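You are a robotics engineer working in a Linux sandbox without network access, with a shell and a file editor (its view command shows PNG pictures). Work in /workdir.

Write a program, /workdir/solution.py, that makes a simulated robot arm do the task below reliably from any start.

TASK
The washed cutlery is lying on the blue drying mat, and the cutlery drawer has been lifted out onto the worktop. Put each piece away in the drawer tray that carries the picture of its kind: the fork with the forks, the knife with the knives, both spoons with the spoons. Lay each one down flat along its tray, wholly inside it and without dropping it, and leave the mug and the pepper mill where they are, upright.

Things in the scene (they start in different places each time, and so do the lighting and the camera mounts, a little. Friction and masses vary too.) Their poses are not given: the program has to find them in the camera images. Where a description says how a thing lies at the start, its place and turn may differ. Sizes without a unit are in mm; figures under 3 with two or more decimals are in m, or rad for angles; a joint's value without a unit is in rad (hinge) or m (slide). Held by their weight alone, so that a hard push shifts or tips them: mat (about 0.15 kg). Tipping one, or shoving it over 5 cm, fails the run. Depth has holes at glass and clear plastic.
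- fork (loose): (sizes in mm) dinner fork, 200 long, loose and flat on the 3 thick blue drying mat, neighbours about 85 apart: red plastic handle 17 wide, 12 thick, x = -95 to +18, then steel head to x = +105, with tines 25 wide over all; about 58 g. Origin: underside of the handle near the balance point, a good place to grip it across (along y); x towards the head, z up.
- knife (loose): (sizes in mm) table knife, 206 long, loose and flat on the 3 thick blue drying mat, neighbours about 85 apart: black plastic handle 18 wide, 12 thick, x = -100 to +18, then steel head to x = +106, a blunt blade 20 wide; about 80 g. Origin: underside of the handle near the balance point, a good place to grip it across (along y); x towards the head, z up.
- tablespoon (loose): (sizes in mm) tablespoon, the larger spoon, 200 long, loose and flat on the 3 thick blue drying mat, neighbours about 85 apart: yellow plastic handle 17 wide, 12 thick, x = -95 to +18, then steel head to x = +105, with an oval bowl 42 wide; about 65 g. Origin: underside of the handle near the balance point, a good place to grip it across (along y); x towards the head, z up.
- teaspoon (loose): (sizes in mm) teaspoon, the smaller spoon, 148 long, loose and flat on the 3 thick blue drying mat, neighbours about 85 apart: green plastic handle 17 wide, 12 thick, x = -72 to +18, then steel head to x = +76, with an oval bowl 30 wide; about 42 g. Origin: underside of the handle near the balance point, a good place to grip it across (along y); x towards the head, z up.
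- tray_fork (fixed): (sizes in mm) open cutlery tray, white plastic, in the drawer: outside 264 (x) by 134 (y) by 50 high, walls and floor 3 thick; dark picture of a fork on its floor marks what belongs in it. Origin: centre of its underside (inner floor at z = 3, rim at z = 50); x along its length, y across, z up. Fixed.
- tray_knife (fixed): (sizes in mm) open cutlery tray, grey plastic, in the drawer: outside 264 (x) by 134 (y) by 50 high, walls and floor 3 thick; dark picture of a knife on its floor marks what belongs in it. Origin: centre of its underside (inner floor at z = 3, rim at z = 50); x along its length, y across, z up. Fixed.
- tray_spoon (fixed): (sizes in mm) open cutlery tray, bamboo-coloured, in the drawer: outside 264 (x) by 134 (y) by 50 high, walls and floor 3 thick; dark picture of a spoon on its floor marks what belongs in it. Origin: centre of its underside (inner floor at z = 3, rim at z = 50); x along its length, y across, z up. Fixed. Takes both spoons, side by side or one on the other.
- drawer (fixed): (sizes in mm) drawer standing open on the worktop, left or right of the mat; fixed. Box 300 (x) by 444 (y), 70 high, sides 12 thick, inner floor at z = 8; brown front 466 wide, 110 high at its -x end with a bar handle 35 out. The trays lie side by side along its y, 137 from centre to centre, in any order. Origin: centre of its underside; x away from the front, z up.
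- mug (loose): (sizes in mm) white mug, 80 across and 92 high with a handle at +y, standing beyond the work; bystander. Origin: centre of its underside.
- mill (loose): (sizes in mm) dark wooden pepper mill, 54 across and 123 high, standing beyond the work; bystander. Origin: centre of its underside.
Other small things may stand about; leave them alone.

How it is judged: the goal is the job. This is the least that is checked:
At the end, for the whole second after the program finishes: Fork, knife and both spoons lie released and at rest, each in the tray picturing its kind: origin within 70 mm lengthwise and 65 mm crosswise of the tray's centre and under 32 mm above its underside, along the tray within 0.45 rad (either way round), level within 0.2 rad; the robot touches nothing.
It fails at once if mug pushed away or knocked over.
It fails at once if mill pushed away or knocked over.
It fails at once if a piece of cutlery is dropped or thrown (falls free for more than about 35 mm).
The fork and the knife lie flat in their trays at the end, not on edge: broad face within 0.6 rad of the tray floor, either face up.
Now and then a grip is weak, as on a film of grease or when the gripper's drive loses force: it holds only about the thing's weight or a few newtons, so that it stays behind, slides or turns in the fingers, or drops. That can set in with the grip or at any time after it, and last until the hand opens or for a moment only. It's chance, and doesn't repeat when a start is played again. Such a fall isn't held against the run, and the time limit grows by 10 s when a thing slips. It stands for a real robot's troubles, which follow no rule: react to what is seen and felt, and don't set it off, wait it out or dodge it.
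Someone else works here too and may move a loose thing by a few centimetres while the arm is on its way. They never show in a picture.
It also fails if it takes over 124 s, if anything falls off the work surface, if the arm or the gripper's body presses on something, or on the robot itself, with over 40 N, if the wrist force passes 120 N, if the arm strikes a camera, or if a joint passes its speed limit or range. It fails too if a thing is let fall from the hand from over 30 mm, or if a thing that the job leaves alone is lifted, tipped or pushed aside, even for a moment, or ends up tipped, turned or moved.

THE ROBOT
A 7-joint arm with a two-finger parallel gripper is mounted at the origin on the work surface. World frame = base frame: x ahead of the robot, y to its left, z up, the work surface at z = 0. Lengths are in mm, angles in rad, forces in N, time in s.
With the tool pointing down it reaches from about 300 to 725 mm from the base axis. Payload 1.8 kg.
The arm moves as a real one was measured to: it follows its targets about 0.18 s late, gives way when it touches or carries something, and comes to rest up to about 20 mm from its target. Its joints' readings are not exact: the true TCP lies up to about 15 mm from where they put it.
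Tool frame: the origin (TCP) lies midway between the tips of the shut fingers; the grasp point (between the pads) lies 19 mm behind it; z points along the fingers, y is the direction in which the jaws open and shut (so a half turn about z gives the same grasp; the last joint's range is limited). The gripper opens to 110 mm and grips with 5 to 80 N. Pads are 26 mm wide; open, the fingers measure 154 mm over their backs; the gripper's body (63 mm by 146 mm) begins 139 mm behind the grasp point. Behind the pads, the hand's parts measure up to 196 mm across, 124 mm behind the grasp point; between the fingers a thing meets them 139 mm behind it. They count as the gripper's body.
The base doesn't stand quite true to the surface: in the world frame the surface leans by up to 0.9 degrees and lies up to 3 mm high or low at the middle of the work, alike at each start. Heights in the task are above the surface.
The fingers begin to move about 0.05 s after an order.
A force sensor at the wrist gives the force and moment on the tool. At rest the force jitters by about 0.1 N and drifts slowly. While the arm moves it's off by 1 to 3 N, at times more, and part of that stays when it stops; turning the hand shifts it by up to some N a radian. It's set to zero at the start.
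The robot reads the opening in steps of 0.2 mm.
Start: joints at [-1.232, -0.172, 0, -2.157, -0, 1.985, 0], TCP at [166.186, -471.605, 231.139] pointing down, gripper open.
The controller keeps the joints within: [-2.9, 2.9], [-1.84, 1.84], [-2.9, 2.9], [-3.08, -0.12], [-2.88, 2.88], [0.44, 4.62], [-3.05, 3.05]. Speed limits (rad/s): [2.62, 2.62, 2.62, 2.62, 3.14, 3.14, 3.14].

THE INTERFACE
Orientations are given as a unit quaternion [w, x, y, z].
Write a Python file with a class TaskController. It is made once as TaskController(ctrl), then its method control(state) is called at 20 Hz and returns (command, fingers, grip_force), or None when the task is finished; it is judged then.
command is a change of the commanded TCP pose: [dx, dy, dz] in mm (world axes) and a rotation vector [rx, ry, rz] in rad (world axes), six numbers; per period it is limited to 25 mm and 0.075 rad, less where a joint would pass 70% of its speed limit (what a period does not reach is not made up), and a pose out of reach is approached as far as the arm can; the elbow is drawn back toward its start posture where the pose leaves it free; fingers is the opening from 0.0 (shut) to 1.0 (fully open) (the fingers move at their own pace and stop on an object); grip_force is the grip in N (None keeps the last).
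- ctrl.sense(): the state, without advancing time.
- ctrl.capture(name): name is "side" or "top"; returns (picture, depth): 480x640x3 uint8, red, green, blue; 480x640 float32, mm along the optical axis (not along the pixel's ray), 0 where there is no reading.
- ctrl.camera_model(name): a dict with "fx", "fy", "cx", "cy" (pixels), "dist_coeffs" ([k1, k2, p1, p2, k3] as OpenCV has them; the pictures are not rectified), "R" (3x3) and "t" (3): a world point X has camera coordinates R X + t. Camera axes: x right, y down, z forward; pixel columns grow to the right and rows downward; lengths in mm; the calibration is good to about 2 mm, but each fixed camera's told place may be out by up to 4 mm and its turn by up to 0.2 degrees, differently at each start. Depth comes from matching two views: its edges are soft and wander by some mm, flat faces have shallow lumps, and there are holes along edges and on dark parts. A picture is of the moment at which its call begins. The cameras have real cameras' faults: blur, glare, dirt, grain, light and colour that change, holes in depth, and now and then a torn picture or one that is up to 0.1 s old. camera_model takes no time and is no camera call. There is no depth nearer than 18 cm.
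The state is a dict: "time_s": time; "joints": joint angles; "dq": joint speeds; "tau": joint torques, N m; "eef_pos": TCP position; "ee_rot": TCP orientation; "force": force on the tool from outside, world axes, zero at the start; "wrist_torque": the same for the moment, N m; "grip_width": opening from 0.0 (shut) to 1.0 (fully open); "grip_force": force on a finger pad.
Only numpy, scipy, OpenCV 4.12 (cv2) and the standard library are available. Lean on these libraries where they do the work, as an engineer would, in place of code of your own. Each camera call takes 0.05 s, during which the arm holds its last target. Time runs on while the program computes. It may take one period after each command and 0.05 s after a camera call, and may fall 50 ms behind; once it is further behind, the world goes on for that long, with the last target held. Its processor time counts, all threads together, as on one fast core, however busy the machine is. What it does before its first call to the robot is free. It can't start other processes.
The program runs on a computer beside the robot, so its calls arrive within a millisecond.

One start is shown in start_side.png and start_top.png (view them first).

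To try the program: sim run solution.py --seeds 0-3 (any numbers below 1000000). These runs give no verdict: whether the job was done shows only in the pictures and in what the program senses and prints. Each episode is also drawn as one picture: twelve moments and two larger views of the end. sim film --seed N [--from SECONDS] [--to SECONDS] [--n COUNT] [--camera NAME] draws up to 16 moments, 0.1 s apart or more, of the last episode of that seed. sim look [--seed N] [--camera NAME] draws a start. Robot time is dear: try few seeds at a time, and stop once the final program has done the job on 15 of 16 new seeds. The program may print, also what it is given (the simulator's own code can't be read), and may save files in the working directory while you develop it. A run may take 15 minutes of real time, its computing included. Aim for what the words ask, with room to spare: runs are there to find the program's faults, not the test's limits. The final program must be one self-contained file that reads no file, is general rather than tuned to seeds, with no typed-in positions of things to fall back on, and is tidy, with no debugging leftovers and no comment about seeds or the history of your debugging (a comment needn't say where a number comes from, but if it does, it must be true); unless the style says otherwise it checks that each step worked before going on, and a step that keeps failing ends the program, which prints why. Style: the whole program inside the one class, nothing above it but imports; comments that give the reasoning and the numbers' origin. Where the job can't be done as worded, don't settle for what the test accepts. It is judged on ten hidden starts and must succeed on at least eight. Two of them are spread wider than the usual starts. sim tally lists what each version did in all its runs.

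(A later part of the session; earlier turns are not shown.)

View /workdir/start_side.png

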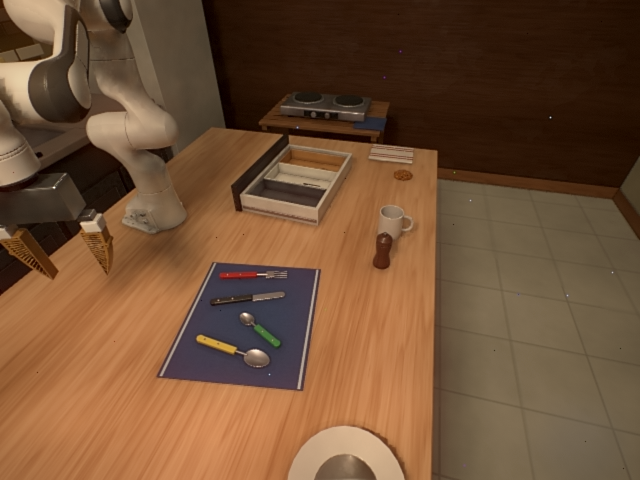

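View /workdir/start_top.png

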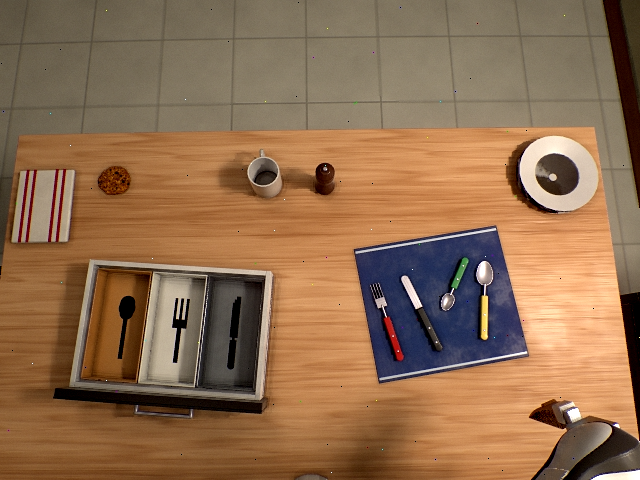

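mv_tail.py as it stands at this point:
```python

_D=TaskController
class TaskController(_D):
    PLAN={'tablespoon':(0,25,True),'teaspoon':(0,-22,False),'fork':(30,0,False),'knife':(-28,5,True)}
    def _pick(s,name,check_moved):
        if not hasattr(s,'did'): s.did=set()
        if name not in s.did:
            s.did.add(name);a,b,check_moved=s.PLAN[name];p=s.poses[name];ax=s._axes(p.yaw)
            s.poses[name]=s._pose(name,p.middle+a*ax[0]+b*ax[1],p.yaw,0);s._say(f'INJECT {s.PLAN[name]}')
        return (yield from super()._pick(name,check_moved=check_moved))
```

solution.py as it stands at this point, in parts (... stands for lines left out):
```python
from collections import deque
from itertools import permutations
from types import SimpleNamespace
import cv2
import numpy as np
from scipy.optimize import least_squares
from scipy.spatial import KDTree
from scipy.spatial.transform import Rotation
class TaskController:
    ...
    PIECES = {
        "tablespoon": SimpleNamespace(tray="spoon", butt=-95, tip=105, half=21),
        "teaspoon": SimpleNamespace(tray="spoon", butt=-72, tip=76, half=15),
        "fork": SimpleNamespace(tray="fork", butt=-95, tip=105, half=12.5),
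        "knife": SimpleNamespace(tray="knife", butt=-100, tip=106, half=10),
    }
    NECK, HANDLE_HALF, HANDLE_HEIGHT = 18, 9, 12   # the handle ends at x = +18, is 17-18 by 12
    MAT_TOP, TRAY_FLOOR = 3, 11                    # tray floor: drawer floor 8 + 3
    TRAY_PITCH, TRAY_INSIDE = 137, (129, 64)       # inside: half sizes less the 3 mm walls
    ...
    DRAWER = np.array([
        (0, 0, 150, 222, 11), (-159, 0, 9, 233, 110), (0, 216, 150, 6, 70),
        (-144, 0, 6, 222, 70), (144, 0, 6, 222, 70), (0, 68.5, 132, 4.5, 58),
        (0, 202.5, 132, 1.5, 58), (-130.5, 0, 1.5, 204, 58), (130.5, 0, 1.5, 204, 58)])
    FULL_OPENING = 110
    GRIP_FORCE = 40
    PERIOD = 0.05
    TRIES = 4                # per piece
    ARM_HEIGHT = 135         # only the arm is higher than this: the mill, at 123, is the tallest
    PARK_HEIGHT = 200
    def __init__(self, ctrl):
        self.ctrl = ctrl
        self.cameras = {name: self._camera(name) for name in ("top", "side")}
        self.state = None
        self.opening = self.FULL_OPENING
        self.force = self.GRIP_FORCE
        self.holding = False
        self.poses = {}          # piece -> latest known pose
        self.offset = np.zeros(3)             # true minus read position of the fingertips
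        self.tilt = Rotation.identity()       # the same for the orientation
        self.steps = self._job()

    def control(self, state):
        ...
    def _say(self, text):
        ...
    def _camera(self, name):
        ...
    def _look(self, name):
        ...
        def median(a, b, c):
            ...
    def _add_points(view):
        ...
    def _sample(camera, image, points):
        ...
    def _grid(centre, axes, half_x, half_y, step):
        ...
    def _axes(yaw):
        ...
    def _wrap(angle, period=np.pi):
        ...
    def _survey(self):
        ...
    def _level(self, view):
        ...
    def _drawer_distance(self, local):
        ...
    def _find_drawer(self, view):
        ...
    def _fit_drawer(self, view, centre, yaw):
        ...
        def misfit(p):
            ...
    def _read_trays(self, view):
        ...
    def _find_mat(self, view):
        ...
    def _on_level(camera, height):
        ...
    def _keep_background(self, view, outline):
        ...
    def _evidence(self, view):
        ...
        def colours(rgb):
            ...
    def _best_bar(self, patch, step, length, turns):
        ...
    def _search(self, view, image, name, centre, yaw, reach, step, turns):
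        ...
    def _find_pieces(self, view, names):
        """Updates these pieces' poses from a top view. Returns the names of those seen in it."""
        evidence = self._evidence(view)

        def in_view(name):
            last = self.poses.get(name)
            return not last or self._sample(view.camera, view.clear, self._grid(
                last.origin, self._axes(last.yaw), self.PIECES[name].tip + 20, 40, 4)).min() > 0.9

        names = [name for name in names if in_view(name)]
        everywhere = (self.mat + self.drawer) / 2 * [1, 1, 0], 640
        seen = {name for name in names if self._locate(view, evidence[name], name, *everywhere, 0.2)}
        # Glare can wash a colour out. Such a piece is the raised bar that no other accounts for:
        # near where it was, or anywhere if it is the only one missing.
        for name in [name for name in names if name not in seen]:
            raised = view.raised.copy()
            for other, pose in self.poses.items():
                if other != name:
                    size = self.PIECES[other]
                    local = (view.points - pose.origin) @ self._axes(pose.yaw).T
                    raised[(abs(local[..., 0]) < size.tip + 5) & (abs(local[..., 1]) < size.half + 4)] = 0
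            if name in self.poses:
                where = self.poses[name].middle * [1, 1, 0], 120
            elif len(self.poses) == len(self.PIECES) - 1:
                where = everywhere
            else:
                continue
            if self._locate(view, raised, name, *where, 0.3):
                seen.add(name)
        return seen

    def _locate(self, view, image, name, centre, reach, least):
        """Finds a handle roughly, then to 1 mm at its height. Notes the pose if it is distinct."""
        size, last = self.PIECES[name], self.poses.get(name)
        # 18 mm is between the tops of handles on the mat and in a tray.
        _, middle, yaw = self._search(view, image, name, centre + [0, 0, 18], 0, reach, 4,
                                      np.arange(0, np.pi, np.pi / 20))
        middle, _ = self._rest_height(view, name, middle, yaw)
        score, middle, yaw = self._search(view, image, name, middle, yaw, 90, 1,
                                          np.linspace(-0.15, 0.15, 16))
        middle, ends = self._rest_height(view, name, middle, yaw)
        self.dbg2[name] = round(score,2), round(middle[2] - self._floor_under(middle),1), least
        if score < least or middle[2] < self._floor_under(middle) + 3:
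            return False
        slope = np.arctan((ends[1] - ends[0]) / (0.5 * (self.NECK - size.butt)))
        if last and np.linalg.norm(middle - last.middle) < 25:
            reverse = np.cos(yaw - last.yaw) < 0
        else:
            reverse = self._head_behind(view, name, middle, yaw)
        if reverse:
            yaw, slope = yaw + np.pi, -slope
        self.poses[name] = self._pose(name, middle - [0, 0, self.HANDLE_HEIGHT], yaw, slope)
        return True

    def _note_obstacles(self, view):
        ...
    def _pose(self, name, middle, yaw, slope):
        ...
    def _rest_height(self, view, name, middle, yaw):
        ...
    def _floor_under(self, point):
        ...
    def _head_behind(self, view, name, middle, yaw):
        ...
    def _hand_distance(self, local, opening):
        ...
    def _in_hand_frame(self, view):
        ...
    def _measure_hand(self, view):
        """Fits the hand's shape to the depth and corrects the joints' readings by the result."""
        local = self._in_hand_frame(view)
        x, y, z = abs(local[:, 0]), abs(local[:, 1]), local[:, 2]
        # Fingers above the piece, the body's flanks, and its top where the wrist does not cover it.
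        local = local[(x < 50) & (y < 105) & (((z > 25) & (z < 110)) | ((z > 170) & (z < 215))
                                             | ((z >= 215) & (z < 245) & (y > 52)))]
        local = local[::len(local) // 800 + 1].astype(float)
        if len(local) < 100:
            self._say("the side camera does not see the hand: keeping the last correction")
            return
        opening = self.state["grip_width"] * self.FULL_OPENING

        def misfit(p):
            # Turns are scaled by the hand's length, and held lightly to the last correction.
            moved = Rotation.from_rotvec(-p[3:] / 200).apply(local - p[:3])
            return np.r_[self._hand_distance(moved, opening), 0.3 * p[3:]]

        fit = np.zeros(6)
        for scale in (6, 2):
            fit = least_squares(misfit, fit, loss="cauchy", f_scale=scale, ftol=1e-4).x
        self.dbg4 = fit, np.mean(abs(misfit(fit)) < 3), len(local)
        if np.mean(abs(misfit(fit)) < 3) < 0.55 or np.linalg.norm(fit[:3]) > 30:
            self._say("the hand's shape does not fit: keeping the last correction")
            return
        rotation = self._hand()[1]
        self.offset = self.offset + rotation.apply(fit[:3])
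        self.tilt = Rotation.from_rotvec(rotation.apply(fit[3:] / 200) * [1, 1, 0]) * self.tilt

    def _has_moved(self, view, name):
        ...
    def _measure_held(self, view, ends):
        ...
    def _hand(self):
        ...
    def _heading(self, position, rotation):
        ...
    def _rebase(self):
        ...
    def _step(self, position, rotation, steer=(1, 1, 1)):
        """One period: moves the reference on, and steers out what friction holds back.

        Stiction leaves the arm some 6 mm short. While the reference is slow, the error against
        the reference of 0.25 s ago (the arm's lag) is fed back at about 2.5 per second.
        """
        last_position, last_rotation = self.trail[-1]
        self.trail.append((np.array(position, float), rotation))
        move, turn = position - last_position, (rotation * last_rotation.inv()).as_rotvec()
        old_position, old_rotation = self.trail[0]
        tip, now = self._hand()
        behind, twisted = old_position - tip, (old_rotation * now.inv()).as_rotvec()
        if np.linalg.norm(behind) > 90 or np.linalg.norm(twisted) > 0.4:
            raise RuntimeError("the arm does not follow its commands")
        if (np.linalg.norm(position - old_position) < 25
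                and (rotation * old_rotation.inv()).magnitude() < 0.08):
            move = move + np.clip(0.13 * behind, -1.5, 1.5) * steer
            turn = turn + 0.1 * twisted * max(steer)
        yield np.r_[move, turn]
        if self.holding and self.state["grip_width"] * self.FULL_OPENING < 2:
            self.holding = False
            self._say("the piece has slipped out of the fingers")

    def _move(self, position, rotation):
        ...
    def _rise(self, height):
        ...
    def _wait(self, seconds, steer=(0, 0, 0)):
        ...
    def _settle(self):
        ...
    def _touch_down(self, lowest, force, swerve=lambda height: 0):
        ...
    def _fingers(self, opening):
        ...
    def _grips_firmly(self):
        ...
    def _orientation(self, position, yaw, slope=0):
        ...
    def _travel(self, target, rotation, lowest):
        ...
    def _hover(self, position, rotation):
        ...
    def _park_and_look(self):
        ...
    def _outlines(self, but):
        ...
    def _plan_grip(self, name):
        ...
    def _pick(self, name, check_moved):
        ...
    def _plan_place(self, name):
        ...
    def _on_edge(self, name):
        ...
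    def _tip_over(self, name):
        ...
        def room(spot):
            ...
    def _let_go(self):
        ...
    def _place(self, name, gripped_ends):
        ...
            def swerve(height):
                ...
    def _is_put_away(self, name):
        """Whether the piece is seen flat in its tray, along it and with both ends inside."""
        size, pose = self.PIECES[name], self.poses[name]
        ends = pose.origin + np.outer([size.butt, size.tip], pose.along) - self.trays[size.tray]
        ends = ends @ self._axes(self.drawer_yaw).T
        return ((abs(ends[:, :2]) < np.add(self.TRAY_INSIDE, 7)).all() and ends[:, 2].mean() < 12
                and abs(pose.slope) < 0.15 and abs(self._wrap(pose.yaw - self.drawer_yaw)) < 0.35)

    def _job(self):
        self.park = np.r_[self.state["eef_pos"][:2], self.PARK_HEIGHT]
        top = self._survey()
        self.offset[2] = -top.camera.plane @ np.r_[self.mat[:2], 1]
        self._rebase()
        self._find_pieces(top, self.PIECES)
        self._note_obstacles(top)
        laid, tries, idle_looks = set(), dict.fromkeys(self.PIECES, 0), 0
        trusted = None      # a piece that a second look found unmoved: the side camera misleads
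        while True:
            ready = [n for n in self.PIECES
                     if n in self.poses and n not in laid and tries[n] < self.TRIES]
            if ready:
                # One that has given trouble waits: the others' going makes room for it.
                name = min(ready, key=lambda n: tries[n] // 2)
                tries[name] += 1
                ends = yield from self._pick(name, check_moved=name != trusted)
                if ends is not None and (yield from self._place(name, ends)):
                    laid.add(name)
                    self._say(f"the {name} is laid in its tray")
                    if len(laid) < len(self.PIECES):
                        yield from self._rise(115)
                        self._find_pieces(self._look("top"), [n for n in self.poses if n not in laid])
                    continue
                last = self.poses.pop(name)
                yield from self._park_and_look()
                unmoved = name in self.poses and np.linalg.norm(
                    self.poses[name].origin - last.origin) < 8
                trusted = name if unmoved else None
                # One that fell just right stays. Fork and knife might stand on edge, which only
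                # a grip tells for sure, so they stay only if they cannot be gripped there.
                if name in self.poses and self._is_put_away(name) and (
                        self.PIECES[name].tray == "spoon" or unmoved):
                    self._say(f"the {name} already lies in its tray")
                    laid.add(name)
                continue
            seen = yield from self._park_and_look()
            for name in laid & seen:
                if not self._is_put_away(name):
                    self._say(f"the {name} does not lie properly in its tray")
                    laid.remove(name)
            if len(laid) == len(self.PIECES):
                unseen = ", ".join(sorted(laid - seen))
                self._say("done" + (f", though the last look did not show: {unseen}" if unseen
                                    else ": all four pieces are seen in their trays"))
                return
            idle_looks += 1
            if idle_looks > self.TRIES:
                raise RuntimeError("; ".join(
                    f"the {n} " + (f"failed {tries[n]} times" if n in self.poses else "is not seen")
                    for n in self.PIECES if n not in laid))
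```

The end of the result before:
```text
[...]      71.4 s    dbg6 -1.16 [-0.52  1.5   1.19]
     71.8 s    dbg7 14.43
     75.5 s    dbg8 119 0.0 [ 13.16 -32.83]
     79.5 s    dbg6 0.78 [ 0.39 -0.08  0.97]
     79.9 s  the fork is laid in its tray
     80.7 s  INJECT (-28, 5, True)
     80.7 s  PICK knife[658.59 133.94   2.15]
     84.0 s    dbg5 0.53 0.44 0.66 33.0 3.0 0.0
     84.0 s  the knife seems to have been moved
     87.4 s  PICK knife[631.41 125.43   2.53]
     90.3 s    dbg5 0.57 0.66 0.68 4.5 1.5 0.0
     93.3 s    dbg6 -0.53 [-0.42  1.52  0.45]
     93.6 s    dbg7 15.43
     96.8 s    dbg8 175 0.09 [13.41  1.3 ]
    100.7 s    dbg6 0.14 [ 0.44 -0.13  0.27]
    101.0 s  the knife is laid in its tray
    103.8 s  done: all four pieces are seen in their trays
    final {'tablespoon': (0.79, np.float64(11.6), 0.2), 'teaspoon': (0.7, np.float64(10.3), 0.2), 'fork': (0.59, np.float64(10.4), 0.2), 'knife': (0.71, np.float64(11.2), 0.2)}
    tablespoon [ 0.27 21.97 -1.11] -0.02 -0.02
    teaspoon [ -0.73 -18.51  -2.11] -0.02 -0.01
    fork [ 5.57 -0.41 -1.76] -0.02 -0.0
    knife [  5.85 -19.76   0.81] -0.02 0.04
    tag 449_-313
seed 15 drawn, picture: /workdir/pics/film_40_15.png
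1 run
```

```bash
cd /workdir; python3 - <<'E'
s=open('solution.py').read()
def rep(a,b,new,incl=False):
    global s
    i=s.index(a); j=s.index(b,i) if b else len(s)
    s=s[:i]+new+s[j:]
rep("        for name in [name for name in names if name not in seen]:","    def _locate",'''        for name in [name for name in names if name not in seen]:
            last, raised = self.poses.get(name), view.raised.copy()
            if not last and len(self.poses) < len(self.PIECES) - 1:
                continue
            for other, pose in self.poses.items():
                if other != name:
                    size = self.PIECES[other]
                    local = abs((view.points - pose.origin) @ self._axes(pose.yaw).T)
                    raised[(local[..., 0] < size.tip + 5) & (local[..., 1] < size.half + 4)] = 0
            where = (last.middle * [1, 1, 0], 120) if last else everywhere
            if self._locate(view, raised, name, *where, 0.3):
                seen.add(name)
                # Height shows the handle's ends poorly: a find in line with the last confirms it.
                if last:
                    along, across, _ = abs(self._axes(last.yaw) @ (self.poses[name].middle - last.middle))
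                    if along < 50 and across < 10:
                        self.poses[name] = last
        return seen

''')
open('solution.py','w').write(s)
E
cat > pt_tail.py <<'E'

_D=TaskController
class TaskController(_D):
    PLAN={'tablespoon':.45,'teaspoon':-.5,'fork':-.3,'knife':.5}
    def _pick(s,name,check_moved):
        if not hasattr(s,'did'): s.did=set()
        if name not in s.did:
            s.did.add(name);s.poses[name].slope=s.PLAN[name];s._say(f'INJECT {s.PLAN[name]}')
        return (yield from super()._pick(name,check_moved=check_moved))
E
cat solution.py dbg_tail.py > t.py; cat t.py pt_tail.py > tp.py; sim run tp.py --seeds 11
```

```text
seed 11: ran (67.48 s, 0.78 s of it while the program computed)
  peaks (forces smoothed over 0.04 s; joint_speed as a share of its limit): {'wrist_N': 9.88, 'joint_speed': 0.67}
  printed:
      0.3 s  INJECT 0.45
      0.3 s  PICK tablespoon[569.4  344.45   1.9 ]
      5.2 s    dbg4 [-21.31  -4.04  -3.03   2.32  13.15   1.  ] 0.77 430
      5.2 s    dbg5 0.62 0.77 0.79 2.9 1.68 -0.06
      8.7 s    dbg6 -1.93 [-2.47 -1.43 -0.11]
      9.0 s    dbg7 14.19
     12.9 s    dbg4 [ 8.18  0.92 12.76 -5.2  -5.09 -2.67] 0.9 694
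     12.9 s    dbg8 195 -0.51 [ 6.21 -5.05]
     17.1 s    dbg6 2.12 [ 0.88 -0.63  2.22]
     17.4 s  the tablespoon is laid in its tray
     18.2 s  INJECT -0.5
     18.2 s  PICK teaspoon[516.03 197.73   1.3 ]
     20.9 s    dbg4 [ 0.78  8.34 -8.38  4.74 -3.21  0.65] 0.84 478
     20.9 s    dbg5 0.51 0.63 0.63 0.0 1.5 0.0
     23.4 s    dbg6 -0.79 [1.29 0.72 1.22]
     23.7 s    dbg7 14.19
     27.0 s    dbg4 [ 5.8  -2.41  9.94 -5.04  0.32 -0.76] 0.93 663
     27.0 s    dbg8 37 0.48 [ 17.24 -13.84]
     31.1 s    dbg6 3.54 [-0.72  0.13  3.69]
     31.5 s  the teaspoon is laid in its tray
     32.3 s  INJECT -0.3
     32.3 s  PICK fork[499.17  79.88   1.77]
     34.6 s    dbg4 [-3.66  1.29 -0.66  3.09  1.97 -4.49] 0.88 764
     34.6 s    dbg5 0.62 0.78 0.78 1.5 1.5 0.0
     37.0 s    dbg6 3.52 [-0.96  0.19  5.07]
     37.3 s    dbg7 14.43
     41.2 s    dbg4 [11.54 -1.66 -1.4  -1.98 -6.28  0.97] 0.94 631
     41.2 s    dbg8 70 0.27 [ 10.94 -43.85]
     45.4 s    dbg6 1.19 [ 0.53 -0.74  1.34]
     45.7 s  the fork is laid in its tray
     46.5 s  INJECT 0.5
     46.5 s  PICK knife[393.53 261.56   1.4 ]
     50.8 s    dbg4 [-7.63  4.17  4.23 -0.74  1.24 -3.69] 0.87 602
     50.8 s    dbg5 0.49 0.64 0.66 1.5 0.09 0.06
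     54.1 s    dbg6 4.36 [-0.17  1.23  6.37]
     54.5 s    dbg7 15.18
     58.4 s    dbg4 [ 1.24  7.34  0.71  1.6   1.67 -0.3 ] 0.92 565
     58.4 s    dbg8 191 -0.54 [16.86 10.07]
     63.0 s    dbg6 3.16 [ 0.78 -1.71  3.29]
     63.3 s  the knife is laid in its tray
     65.9 s  done: all four pieces are seen in their trays
    final {'tablespoon': (0.68, np.float64(10.4), 0.3), 'teaspoon': (0.37, np.float64(10.8), 0.3), 'fork': (0.51, np.float64(9.8), 0.2), 'knife': (0.29, np.float64(9.6), 0.2)}
    tablespoon [  0. -20.   0.] 0.0 0
    teaspoon [-0. 20.  0.] 0.0 0
    fork [-2.73  1.37 -2.63] -0.01 -0.01
    knife [ 1.23 21.1  -3.57] 0.02 -0.03
    tag 397_-344
seed 11 drawn, picture: /workdir/pics/film_41_11.png
1 run
```

```bash
cd /workdir; cp solution.py dev.py; python3 - <<'E'
import re
s=open('solution.py').read()
def sub(a,b):
    global s
    assert s.count(a)==1,a
    s=s.replace(a,b)
s=re.sub(r'\n *self\.dbg[^\n]*','',s)
sub("(x < 50) & (y < 105)","(x < 60) & (y < 105)")
sub("np.linalg.norm(fit[:3]) > 30","np.linalg.norm(fit[:3]) > 35")
sub("        self.holding = False\n        self.poses = {}","        self.holding = False\n        self.deadline = 124      # the task's limit; each slip adds 10 s\n        self.poses = {}")
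sub('''            self._say("the piece has slipped''','''            self.deadline += 10
            self._say("the piece has slipped''')
i=s.index("    def _job(self):")
s=s[:i]+'''    def _time_left(self):
        return self.deadline - self.state["time_s"]

    def _job(self):
        # The arm starts out of the top camera's view: that place, or its mirror image, is the park.
        self.park = np.r_[self.state["eef_pos"][:2], self.PARK_HEIGHT]
        top = self._survey()
        self.offset[2] = -top.camera.plane @ np.r_[self.mat[:2], 1]
        self._rebase()
        self._find_pieces(top, self.PIECES)
        self._note_obstacles(top)
        laid, tries, checks = set(), dict.fromkeys(self.PIECES, 0), 0
        trusted = None      # a piece that a second look found unmoved: the side camera misleads
        while True:
            ready = [n for n in self.PIECES
                     if n in self.poses and n not in laid and tries[n] < self.TRIES]
            if not ready:
                if (yield from self._final_check(laid)):
                    return
                checks += 1
                if checks > self.TRIES:
                    raise RuntimeError("; ".join(
                        f"the {n} " + (f"failed {tries[n]} times" if n in self.poses
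                                       else "is not seen")
                        for n in self.PIECES if n not in laid))
                continue
            # One that has failed twice waits: the others' going makes room for it.
            name = min(ready, key=lambda n: tries[n] // 2)
            if self._time_left() < 13:        # about the least that one piece takes
                raise RuntimeError(f"there is no time left for the {name}")
            tries[name] += 1
            ends = yield from self._pick(name, check_moved=name != trusted)
            if ends is not None and (yield from self._place(name, ends)):
                laid.add(name)
                self._say(f"the {name} is laid in its tray")
                yield from self._rise(115)
                # From above the drawer the arm leaves the mat in view.
                waiting = [n for n in self.poses if n not in laid]
                if waiting:
                    self._find_pieces(self._look("top"), waiting)
                continue
            last = self.poses.pop(name)
            seen = yield from self._park_and_look()
            unmoved = name in seen and np.linalg.norm(self.poses[name].origin - last.origin) < 8
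            trusted = name if unmoved else None
            # One that fell just right stays. Fork and knife might stand on edge, which only a
            # grip tells for sure, so they stay only if they cannot be picked up from there.
            if name in seen and self._is_put_away(name) and (
                    self.PIECES[name].tray == "spoon" or unmoved):
                self._say(f"the {name} already lies in its tray")
                laid.add(name)

    def _final_check(self, laid):
        """Looks at the result and takes out of laid what lies badly. Returns whether all is done."""
        seen = set()
        if self._time_left() > 5:             # parking and looking take up to 4 s
            seen = yield from self._park_and_look()
        for name in sorted(laid & seen):
            if not self._is_put_away(name):
                self._say(f"the {name} does not lie properly in its tray")
                laid.remove(name)
        if len(laid) < len(self.PIECES):
            return False
        unseen = ", ".join(sorted(laid - seen))
        self._say(f"done, but no last look confirms: {unseen}" if unseen
                  else "done: all four pieces are seen in their trays")
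        return True
'''
open('solution.py','w').write(s)
E
cat solution.py; awk 'length>100{print FILENAME": "FNR": "length}' solution.py
```

```text
from collections import deque
from itertools import permutations
from types import SimpleNamespace

import cv2
import numpy as np
from scipy.optimize import least_squares
from scipy.spatial import KDTree
from scipy.spatial.transform import Rotation


class TaskController:
    """Puts the cutlery from the mat into the trays that picture it.

    The top camera finds drawer, trays and pieces, but the wrist hides the work from it once the
    hand is there. So the side camera takes over before each descent: it measures where the hand
    truly is, whether the piece has been moved and how it sits in the fingers. Heights are found
    by touch. Positions are in the "table frame": x and y as the top camera sees them, z above
    the (slightly leaning) surface. Lengths are in mm. The steps are generators that yield one
    command per period.
    """

    # From the task: x of the handle's butt and of the head's tip, and the head's half width.
    # The spoons go first, which leaves room on the mat should fork or knife need tipping over.
    PIECES = {
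        "tablespoon": SimpleNamespace(tray="spoon", butt=-95, tip=105, half=21),
        "teaspoon": SimpleNamespace(tray="spoon", butt=-72, tip=76, half=15),
        "fork": SimpleNamespace(tray="fork", butt=-95, tip=105, half=12.5),
        "knife": SimpleNamespace(tray="knife", butt=-100, tip=106, half=10),
    }
    NECK, HANDLE_HALF, HANDLE_HEIGHT = 18, 9, 12   # the handle ends at x = +18, is 17-18 by 12
    MAT_TOP, TRAY_FLOOR = 3, 11                    # tray floor: drawer floor 8 + 3
    TRAY_PITCH, TRAY_INSIDE = 137, (129, 64)       # inside: half sizes less the 3 mm walls
    # Drawer as boxes (centre x, centre y, half x, half y, top), mirrored in y. The sizes are the
    # task's; the front's thickness (18) is read from the depth pictures.
    DRAWER = np.array([
        (0, 0, 150, 222, 11), (-159, 0, 9, 233, 110), (0, 216, 150, 6, 70),
        (-144, 0, 6, 222, 70), (144, 0, 6, 222, 70), (0, 68.5, 132, 4.5, 58),
        (0, 202.5, 132, 1.5, 58), (-130.5, 0, 1.5, 204, 58), (130.5, 0, 1.5, 204, 58)])
    FULL_OPENING = 110
    GRIP_FORCE = 40
    PERIOD = 0.05
    TRIES = 4                # per piece
    ARM_HEIGHT = 135         # only the arm is higher than this: the mill, at 123, is the tallest
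    PARK_HEIGHT = 200

    def __init__(self, ctrl):
        self.ctrl = ctrl
        self.cameras = {name: self._camera(name) for name in ("top", "side")}
        self.state = None
        self.opening = self.FULL_OPENING
        self.force = self.GRIP_FORCE
        self.holding = False
        self.deadline = 124      # the task's limit; each slip adds 10 s
        self.poses = {}          # piece -> latest known pose
        self.offset = np.zeros(3)             # true minus read position of the fingertips
        self.tilt = Rotation.identity()       # the same for the orientation
        self.steps = self._job()

    def control(self, state):
        self.state = state
        try:
            return next(self.steps), self.opening / self.FULL_OPENING, self.force
        except StopIteration:
            return None
        except RuntimeError as reason:
            self._say(f"giving up: {reason}")
            return None

    def _say(self, text):
        print(f"{self.state['time_s']:5.1f} s  {text}")

    # ---------------------------------------------------------------- pictures

    def _camera(self, name):
        model = self.ctrl.camera_model(name)
        matrix = np.array([[model["fx"], 0, model["cx"]], [0, model["fy"], model["cy"]], [0, 0, 1]])
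        dist, rot = np.asarray(model["dist_coeffs"], float), np.asarray(model["R"], float)
        pixels = np.mgrid[:480, :640][::-1].reshape(2, -1).T.astype(np.float32)
        rays = cv2.undistortPoints(pixels[:, None], matrix, dist).reshape(480, 640, 2)
        rays = (np.dstack([rays, np.ones((480, 640))]) @ rot).astype(np.float32)
        return SimpleNamespace(name=name, matrix=matrix, dist=dist, rot=rot, rays=rays,
                               origin=-rot.T @ np.asarray(model["t"], float),
                               plane=np.zeros(3), shift=np.zeros(2), background=None)

    def _look(self, name):
        """The median of three frames, which removes a torn or stale one and some grain."""
        def median(a, b, c):
            return np.maximum(np.minimum(a, b), np.minimum(np.maximum(a, b), c))

        frames = [self.ctrl.capture(name)]
        self.state = self.ctrl.sense()        # the arm's pose at the middle frame
        pictures, depths = zip(*frames, self.ctrl.capture(name), self.ctrl.capture(name))
        view = SimpleNamespace(camera=self.cameras[name], depth=median(*depths),
                               rgb=median(*pictures).astype(np.float32))
        self._add_points(view)
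        return view

    @staticmethod
    def _add_points(view):
        """Table-frame point of each pixel, NaN in the holes."""
        camera = view.camera
        depth = np.where(view.depth > 0, view.depth, np.float32("nan"))
        points = camera.rays * depth[..., None] + camera.origin.astype(np.float32)
        a, b, c = camera.plane.astype(np.float32)
        points[..., 2] -= a * points[..., 0] + b * points[..., 1] + c
        points[..., :2] += camera.shift.astype(np.float32)
        view.points = points

    @staticmethod
    def _sample(camera, image, points):
        """The image's values at a grid of table-frame points."""
        world = np.array(points, np.float32)
        world[..., :2] -= camera.shift
        world[..., 2] += world[..., :2] @ camera.plane[:2] + camera.plane[2]
        local = ((world - camera.origin) @ camera.rot.T)
        # projectPoints is slow and the mapping smooth: project a coarse grid and interpolate.
        rows, cols = local.shape[:2]
        at_row, at_col = np.linspace(0, rows - 1, 24), np.linspace(0, cols - 1, 24)
        coarse = cv2.remap(local.astype(np.float32), *np.float32(np.meshgrid(at_col, at_row)),
                           cv2.INTER_LINEAR, borderMode=cv2.BORDER_REPLICATE)
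        pixels = cv2.projectPoints(coarse.reshape(-1, 3), np.zeros(3), np.zeros(3),
                                   camera.matrix, camera.dist)[0].reshape(24, 24, 2)
        back = np.float32(np.meshgrid(np.linspace(0, 23, cols), np.linspace(0, 23, rows)))
        pixels = cv2.remap(pixels, *back, cv2.INTER_LINEAR, borderMode=cv2.BORDER_REPLICATE)
        return cv2.remap(image, pixels, None, cv2.INTER_LINEAR)

    @staticmethod
    def _grid(centre, axes, half_x, half_y, step):
        """Points of a plane patch; columns run along axes[0], rows along axes[1]."""
        x = np.arange(-(half_x // step), half_x // step + 1) * step
        y = np.arange(-(half_y // step), half_y // step + 1) * step
        return centre + x[None, :, None] * axes[0] + y[:, None, None] * axes[1]

    @staticmethod
    def _axes(yaw):
        """Rows: the x, y and z axes of a frame turned by yaw."""
        return Rotation.from_euler("z", yaw).as_matrix().T

    @staticmethod
    def _wrap(angle, period=np.pi):
        return (angle + period / 2) % period - period / 2

    # ---------------------------------------------------------------- the fixed scene

    def _survey(self):
        """Levels both cameras on the surface, ties them together on the drawer, reads the trays."""
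        top, side = self._look("top"), self._look("side")
        for view in (top, side):
            self._level(view)
        self.drawer, self.drawer_yaw = self._fit_drawer(top, *self._find_drawer(top))
        seen, _ = self._fit_drawer(side, self.drawer, self.drawer_yaw)
        side.camera.shift = (self.drawer - seen)[:2]
        self._add_points(side)
        self._read_trays(top)
        outline = self._find_mat(top)
        self.mat = np.r_[outline.mean(0), self.MAT_TOP]
        for view in (top, side):
            self._keep_background(view, outline)
        return top

    def _level(self, view):
        points = view.points[::6, ::6].reshape(-1, 3).astype(float)
        radius = np.hypot(points[:, 0], points[:, 1])
        points = points[(abs(points[:, 2]) < 25) & (points[:, 0] > 150) & (radius < 900)]
        if len(points) < 200:
            raise RuntimeError(f"the {view.camera.name} camera does not see the surface")
        design = np.c_[points[:, :2], np.ones(len(points))]
        view.camera.plane = least_squares(lambda p: design @ p - points[:, 2], np.zeros(3),
                                          lambda p: design, loss="cauchy", f_scale=2,
                                          x_scale="jac").x
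        self._add_points(view)

    def _drawer_distance(self, local):
        """Signed distance of drawer-frame points from the drawer."""
        boxes = self.DRAWER
        x, y, z = local[:, :1], abs(local[:, 1:2]), local[:, 2:]
        return np.maximum(np.maximum(abs(x - boxes[:, 0]) - boxes[:, 2],
                                     abs(y - boxes[:, 1]) - boxes[:, 3]), z - boxes[:, 4]).min(1)

    def _find_drawer(self, view):
        """Rough pose: the drawer's height map matched to the scene's at every turn."""
        cell, reach, half = 6, 1100, 300
        points = view.points.reshape(-1, 3)
        points = points[(abs(points[:, :2]).max(1) < reach) & (points[:, 2] < 125)]
        heights = np.zeros((2 * reach // cell + 1,) * 2, np.float32)
        index = ((points[:, 1::-1] + reach) / cell).astype(int)
        np.maximum.at(heights, tuple(index.T), points[:, 2])
        first = (reach - 100) // cell                      # nothing is looked for behind the base
        heights = cv2.GaussianBlur(heights[:, first:], (0, 0), 1.5)
        x, y = np.meshgrid(*[np.arange(-half, half + 1, cell)] * 2)
        model = np.max([top * ((abs(x - cx) <= hx + 3) & (abs(abs(y) - cy) <= hy + 3))
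                        for cx, cy, hx, hy, top in self.DRAWER], 0).astype(np.float32)
        model = cv2.GaussianBlur(model, (0, 0), 1.5)
        matches = []
        for degrees in range(-180, 180, 5):
            turn = cv2.getRotationMatrix2D((half / cell,) * 2, -degrees, 1)
            scores = cv2.matchTemplate(heights, cv2.warpAffine(model, turn, model.shape),
                                       cv2.TM_CCOEFF)
            _, score, _, corner = cv2.minMaxLoc(scores)
            matches.append((score, corner, degrees))
        _, (col, row), degrees = max(matches)
        centre = np.array([col + first + 0.5, row + 0.5]) * cell + half - reach
        return np.r_[centre, 0], np.radians(degrees)

    def _fit_drawer(self, view, centre, yaw):
        """Refines a rough pose by fitting the drawer's boxes to the view's points."""
        points = view.points.reshape(-1, 3)
        points = points[(points[:, 2] > 25) & (points[:, 2] < 120)]
        local = (points - centre) @ self._axes(yaw).T
        points = points[(local[:, 0] > -185) & (local[:, 0] < 170) & (abs(local[:, 1]) < 245)]
        points = points[::len(points) // 1000 + 1]
        if len(points) < 200:
            raise RuntimeError(f"the {view.camera.name} camera does not see the drawer")

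        sight = view.camera.origin - points
        nearer = points + 5 * sight / np.linalg.norm(sight, axis=1, keepdims=True)

        def misfit(p):
            # The walls are thin, so a point could also fit a wall's far face. That is ruled out
            # by asking for free space just in front of each point.
            on, before = (self._drawer_distance((q - [p[0], p[1], 0]) @ self._axes(p[2]).T)
                          for q in (points, nearer))
            return np.r_[on, 2 * np.minimum(before, 0)]

        # The cameras' errors add up to some 12 mm, more than a wall: start from several places.
        starts = [np.r_[centre[:2] + (dx, dy), yaw] for dx in (-9, 0, 9) for dy in (-9, 0, 9)]
        fits = [least_squares(misfit, start, loss="cauchy", f_scale=2.5, x_scale=[1, 1, 0.005],
                              ftol=1e-3) for start in starts]
        fit = min(fits, key=lambda f: f.cost).x
        if np.median(abs(misfit(fit)[:len(points)])) > 5:
            raise RuntimeError(f"what the {view.camera.name} camera sees does not fit the drawer")
        return np.r_[fit[:2], 0], fit[2]

    def _read_trays(self, view):
        """Tells the trays apart by their pictures, with their colours as a second opinion.

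        The spoon has the broadest filled part (its bowl); the fork's tines spread wider than
        the knife's blade. Colour alone would not do, as glare can turn the grey tray white.
        """
        axes = self._axes(self.drawer_yaw)
        centres = [self.drawer + k * self.TRAY_PITCH * axes[1] + [0, 0, self.TRAY_FLOOR]
                   for k in (-1, 0, 1)]
        as_spoon, as_fork = [], []
        for centre in centres:
            rgb = self._sample(view.camera, view.rgb, self._grid(centre, axes, 105, 34, 1))
            floor = cv2.GaussianBlur(rgb.max(2), (0, 0), 1)
            paper = cv2.morphologyEx(floor, cv2.MORPH_CLOSE, np.ones((57, 1)),
                                     borderType=cv2.BORDER_REPLICATE)
            dark = 1 - floor / (paper + 1)
            labels = cv2.connectedComponents(np.uint8(dark > 0.55 * np.percentile(dark, 95)))[1]
            ink = (labels > 0) & np.isin(labels, labels[28:41])       # what crosses the middle
            filled = cv2.distanceTransform(np.uint8(ink), cv2.DIST_L2, 5).max()
            spread = np.percentile((len(ink) - ink.argmax(0) - ink[::-1].argmax(0)) * ink.any(0), 85)
            red, _, blue = np.median(rgb[~ink], 0) + 25
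            # Each cue is scaled to differ by about 1 between the trays that it tells apart.
            as_spoon.append(filled / 9 + 2 * (red - blue) / red)
            as_fork.append(spread / 15 + np.log(red + blue))
        fork, knife, spoon = max(permutations(range(3)),
                                 key=lambda p: 2 * as_spoon[p[2]] + as_fork[p[0]] - as_fork[p[1]])
        self.trays = {"fork": centres[fork], "knife": centres[knife], "spoon": centres[spoon]}

    def _find_mat(self, view):
        """The corners of the largest blue area at the surface's height."""
        red, _, blue = cv2.split(cv2.GaussianBlur(view.rgb, (0, 0), 1))
        heights = cv2.medianBlur(np.nan_to_num(view.points[..., 2], nan=99), 5)
        mask = ((blue - red > 0.1 * blue + 3) & (abs(heights - self.MAT_TOP) < 6)).astype(np.uint8)
        mask = cv2.morphologyEx(mask, cv2.MORPH_OPEN, np.ones((3, 3)))
        count, labels, stats, _ = cv2.connectedComponentsWithStats(
            cv2.morphologyEx(mask, cv2.MORPH_CLOSE, np.ones((7, 7))))
        if count < 2:
            raise RuntimeError("the top camera does not see the mat")
        largest = labels == 1 + stats[1:, cv2.CC_STAT_AREA].argmax()
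        return cv2.boxPoints(cv2.minAreaRect(self._on_level(view.camera, self.MAT_TOP)[largest]))

    @staticmethod
    def _on_level(camera, height):
        """Where each pixel's line of sight meets a level plane of the table frame (x, y)."""
        normal = np.r_[-camera.plane[:2], 1]
< truncated lines 280-684 >
...dle.

        Returns the rotation and +1 or -1 for which of the two it is.
        """
        radial = np.arctan2(position[1], position[0])
        chosen = radial + self._wrap(yaw - radial)
        sign = np.sign(np.cos(chosen - yaw))
        return Rotation.from_euler("ZY", [chosen, -sign * slope]), sign

    def _travel(self, target, rotation, lowest):
        """Goes above the target, 40 mm over whatever stands within a piece's reach of the way."""
        start = self.trail[-1][0]
        way = (target - start)[:2]
        spots = self.obstacles[:, :2] - start[:2]
        nearest = np.clip(spots @ way / max(way @ way, 1), 0, 1)[:, None] * way
        near = np.linalg.norm(spots - nearest, axis=1) < 125
        height = max(lowest, np.max(self.obstacles[near, 2], initial=0) + 40)
        yield from self._rise(height)
        yield from self._move(np.r_[target[:2], height], rotation)

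    def _hover(self, position, rotation):
        """Stops at a position and measures the hand there. Returns the side view."""
        yield from self._move(position, rotation)
        yield from self._wait(0.45)
        view = self._look("side")
        self._measure_hand(view)
        self._rebase()
        return view

    # ---------------------------------------------------------------- the job

    def _park_and_look(self):
        """Draws the arm out of the top camera's view, to the nearer side, and finds the pieces."""
        park = self.park * [1, 1 if self.trail[-1][0][1] * self.park[1] > 0 else -1, 1]
        radial = np.arctan2(park[1], park[0])
        yaw = np.clip(self._heading(*self.trail[-1]), radial - 1.3, radial + 1.3)
        yield from self._travel(park, Rotation.from_euler("z", yaw), park[2])
        yield from self._wait(0.3)
        view = self._look("top")
        seen = self._find_pieces(view, self.PIECES)
        self._note_obstacles(view)
        return seen

    def _outlines(self, but):
        """For each piece but one, points along both its edges, at the height of its top."""
        for name, pose in self.poses.items():
            if name != but:
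                size = self.PIECES[name]
                x = np.arange(size.butt, size.tip, 4.0)
                half = np.where(x < self.NECK + 0.25 * size.tip, self.HANDLE_HALF, size.half)
                centre = pose.origin + x[:, None] * pose.along + [0, 0, self.HANDLE_HEIGHT]
                across = half[:, None] * self._axes(pose.yaw)[1]
                yield np.vstack([centre - across, centre + across])

    def _plan_grip(self, name):
        """Puts each finger midway between the handle and what is next to it.

        Returns the grip's x on the piece, the fingertips' position and the opening.
        """
        pose = self.poses[name]
        axes = self._axes(pose.yaw)
        local = (np.vstack([self.obstacles, *self._outlines(but=name)]) - pose.origin) @ axes.T
        # Within 15 mm of its axis, points are the piece's own blurred edge.
        local = local[(abs(local[:, 1]) > 15) & (local[:, 2] > 3)]
        plans = []
        for x in (0, -8, -16, -24):           # at the balance point unless there is no room
            near = local[abs(local[:, 0] - x) < 20]
            room = abs(near[:, 1]) - np.minimum(5 + 0.4 * near[:, 2], 38) - self.HANDLE_HALF
            left, right = (np.min(room[side * near[:, 1] > 0], initial=99) / 2 for side in (1, -1))
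            plans.append((min(left, right, 6) + 0.1 * x, x, *np.clip([left, right], 5, 15)))
        _, x, left, right = max(plans)
        return (x, pose.origin + x * pose.along + (left - right) / 2 * axes[1],
                2 * self.HANDLE_HALF + left + right)

    def _pick(self, name, check_moved):
        """Grips and lifts a piece. Returns the x of its butt and tip in the hand, or None."""
        pose, size = self.poses[name], self.PIECES[name]
        slope = np.clip(pose.slope, -0.5, 0.5) if abs(pose.slope) > 0.15 else 0
        x, target, self.opening = self._plan_grip(name)
        floor = self._floor_under(target)
        lies_flat = target[2] < floor + 9
        rotation, sign = self._orientation(target, pose.yaw, slope)
        yield from self._travel(target, rotation, target[2] + 75)
        view = yield from self._hover(target + [0, 0, 75], rotation)
        if check_moved and lies_flat and floor == self.MAT_TOP and self._has_moved(view, name):
            self._say(f"the {name} seems to have been moved")
            return None
        yield from self._move(target + [0, 0, 30], rotation)
        yield from self._settle()
        # A piece that lies across a rim has no floor to feel: there the depth's height must do.
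        height = yield from self._touch_down(floor - 12 if lies_flat else target[2] + 2, 3)
        if height > max(floor, target[2]) + 7:
            self._say(f"the fingers came down on something instead of beside the {name}")
            self._rebase()
            return None
        width = yield from self._fingers(0)
        if 7 < width < 22 and not self._grips_firmly():
            self._say(f"the grip on the {name} is weak: taking hold again")
            yield from self._fingers(width + 10)
            width = yield from self._fingers(0)
        if not 7 < width < 22:
            self._say(f"the fingers closed to {width:.0f} mm, which is not the {name}'s handle")
            yield from self._fingers(width + 15)
            self._rebase()
            return None
        self.holding = True
        self._rebase()
        yield from self._rise(target[2] + 60)
        return sign * (np.array([size.butt, size.tip]) - x) if self.holding else None

    def _plan_place(self, name):
        """Where in its tray the piece's middle is to lie."""
        size, axes = self.PIECES[name], self._axes(self.drawer_yaw)
        centre = self.trays[size.tray]
        # 20 mm aside keeps two bowls apart and the open fingers (half opening 14, 24 thick at
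        # the rim) off the wall; it also leaves the black knife visible beside its black picture.
        aside = 0 if name == "fork" else 20 * np.sign(axes[1] @ (self.drawer - centre) + 1)
        for other, pose in self.poses.items():
            local = axes @ (pose.middle - centre)
            if other != name and (abs(local[:2]) < self.TRAY_INSIDE).all():
                aside = -np.copysign(20, local[1])
        return centre + aside * axes[1]

    def _on_edge(self, name):
        """Whether fork or knife is held by the handle's 12 mm: the pads give about 3 mm, so that
        reads near 9, and a flat one 13 or more. A spoon rolls off its edge by itself."""
        return (self.holding and self._grips_firmly() and self.PIECES[name].tray != "spoon"
                and self.state["grip_width"] * self.FULL_OPENING < 11.3)

    def _tip_over(self, name):
        """Lets a piece held on edge go on the mat, leaning, so that it sinks onto its face.

        The 12 by 18 handle tips at atan(12 / 18) = 0.59 rad. A tray has no room for the lean.
        """
        self._say(f"the {name} is on edge: tipping it over on the mat")
        radial = np.arctan2(self.mat[1], self.mat[0])
        axes = self._axes(radial)
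        others = np.vstack([self.obstacles, *self._outlines(but=name)])

        def room(spot):
            return min((abs((others - spot) @ axes[:2].T) - [110, 0]).max(1).min(), 60)

        # The wrist leans sideways, away from the drawer: towards the base the arm would fold
        # onto itself, and beyond the mat stand the mug and the mill.
        away = np.sign((self.mat - self.drawer) @ axes[1])
        spot = max((self.mat + away * aside * axes[1] for aside in (0, 40, -40, 80, -80)), key=room)
        upright, _ = self._orientation(spot, radial)
        lean = Rotation.from_rotvec(-0.8 * away * axes[0])
        yield from self._travel(spot, upright, 110)
        yield from self._move(spot + [0, 0, 45], lean * upright)
        yield from self._settle()
        yield from self._touch_down(self.MAT_TOP - 15, 3)
        yield from self._let_go()
        yield from self._move(self.trail[-1][0] + lean.apply([0, 0, 70]), lean * upright)
        yield from self._move(spot + [0, 0, 110], upright)

    def _let_go(self):
        self.holding = False
        yield from self._fingers(28)          # 5 mm clear on each side
        self._rebase()

    def _place(self, name, gripped_ends):
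        """Carries the piece to its tray and lays it down. Returns whether it did."""
        size, spot = self.PIECES[name], self._plan_place(name)
        rotation, _ = self._orientation(spot, self.drawer_yaw)
        along, sign = rotation.apply([1, 0, 0]), np.sign(gripped_ends[1] - gripped_ends[0])
        ends = np.sort(gripped_ends)
        if not self._on_edge(name):
            yield from self._travel(spot - ends.mean() * along, rotation, 110)
        for _ in range(self.TRIES):
            if self._on_edge(name):
                yield from self._tip_over(name)
            if not self.holding:
                return False
            view = yield from self._hover(np.r_[(spot - ends.mean() * along)[:2], 110], rotation)
            ends, slope = self._measure_held(view, np.sort(gripped_ends))
            target = spot - ends.mean() * along
            # A piece that has turned in the fingers is set on its low end and laid down on an
            # arc about that end; a lighter grip lets it turn back.
            low_end = ends[0] if slope > 0 else ends[1]
            droop = abs(low_end * np.sin(slope)) if abs(slope) > 0.15 else 0

            def swerve(height):
                rise = np.clip(height - self.TRAY_FLOOR, 0, droop)
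                return along * (low_end - np.sign(low_end) * np.sqrt(low_end ** 2 - rise ** 2))

            height = min(75 + droop, 125)
            yield from self._move(np.r_[target[:2], height] + swerve(height), rotation)
            yield from self._settle()
            self.force = self.GRIP_FORCE / 2 if droop else self.GRIP_FORCE
            height = yield from self._touch_down(self.TRAY_FLOOR - 12, 8 if droop else 5, swerve)
            self.force = self.GRIP_FORCE
            if not self.holding:
                self._rebase()
                return False
            if height < self.TRAY_FLOOR + self.HANDLE_HEIGHT + 6:   # the floor, or the other spoon
                yield from self._let_go()
                handle = spot - sign * along * (size.tip - self.NECK) / 2
                self.poses[name] = self._pose(name, handle, np.arctan2(*(sign * along)[1::-1]), 0)
                return True
            self._say(f"the {name} caught on something {height - self.TRAY_FLOOR:.0f} mm up")
            self._rebase()
            spot = (spot + self.trays[size.tray]) / 2
        raise RuntimeError(f"the {name} will not go down into its tray")

    def _is_put_away(self, name):
        """Whether the piece is seen flat in its tray, along it and with both ends inside."""
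        size, pose = self.PIECES[name], self.poses[name]
        ends = pose.origin + np.outer([size.butt, size.tip], pose.along) - self.trays[size.tray]
        ends = ends @ self._axes(self.drawer_yaw).T
        return ((abs(ends[:, :2]) < np.add(self.TRAY_INSIDE, 7)).all() and ends[:, 2].mean() < 12
                and abs(pose.slope) < 0.15 and abs(self._wrap(pose.yaw - self.drawer_yaw)) < 0.35)

    def _time_left(self):
        return self.deadline - self.state["time_s"]

    def _job(self):
        # The arm starts out of the top camera's view: that place, or its mirror image, is the park.
        self.park = np.r_[self.state["eef_pos"][:2], self.PARK_HEIGHT]
        top = self._survey()
        self.offset[2] = -top.camera.plane @ np.r_[self.mat[:2], 1]
        self._rebase()
        self._find_pieces(top, self.PIECES)
        self._note_obstacles(top)
        laid, tries, checks = set(), dict.fromkeys(self.PIECES, 0), 0
        trusted = None      # a piece that a second look found unmoved: the side camera misleads
        while True:
            ready = [n for n in self.PIECES
                     if n in self.poses and n not in laid and tries[n] < self.TRIES]
            if not ready:
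                if (yield from self._final_check(laid)):
                    return
                checks += 1
                if checks > self.TRIES:
                    raise RuntimeError("; ".join(
                        f"the {n} " + (f"failed {tries[n]} times" if n in self.poses
                                       else "is not seen")
                        for n in self.PIECES if n not in laid))
                continue
            # One that has failed twice waits: the others' going makes room for it.
            name = min(ready, key=lambda n: tries[n] // 2)
            if self._time_left() < 13:        # about the least that one piece takes
                raise RuntimeError(f"there is no time left for the {name}")
            tries[name] += 1
            ends = yield from self._pick(name, check_moved=name != trusted)
            if ends is not None and (yield from self._place(name, ends)):
                laid.add(name)
                self._say(f"the {name} is laid in its tray")
                yield from self._rise(115)
                # From above the drawer the arm leaves the mat in view.
                waiting = [n for n in self.poses if n not in laid]
                if waiting:
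                    self._find_pieces(self._look("top"), waiting)
                continue
            last = self.poses.pop(name)
            seen = yield from self._park_and_look()
            unmoved = name in seen and np.linalg.norm(self.poses[name].origin - last.origin) < 8
            trusted = name if unmoved else None
            # One that fell just right stays. Fork and knife might stand on edge, which only a
            # grip tells for sure, so they stay only if they cannot be picked up from there.
            if name in seen and self._is_put_away(name) and (
                    self.PIECES[name].tray == "spoon" or unmoved):
                self._say(f"the {name} already lies in its tray")
                laid.add(name)

    def _final_check(self, laid):
        """Looks at the result and takes out of laid what lies badly. Returns whether all is done."""
        seen = set()
        if self._time_left() > 5:             # parking and looking take up to 4 s
            seen = yield from self._park_and_look()
        for name in sorted(laid & seen):
            if not self._is_put_away(name):
                self._say(f"the {name} does not lie properly in its tray")
                laid.remove(name)
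        if len(laid) < len(self.PIECES):
            return False
        unseen = ", ".join(sorted(laid - seen))
        self._say(f"done, but no last look confirms: {unseen}" if unseen
                  else "done: all four pieces are seen in their trays")
        return True
solution.py: 254: 101
solution.py: 281: 101
solution.py: 331: 103
solution.py: 382: 101
solution.py: 399: 106
solution.py: 636: 101
solution.py: 950: 101
```

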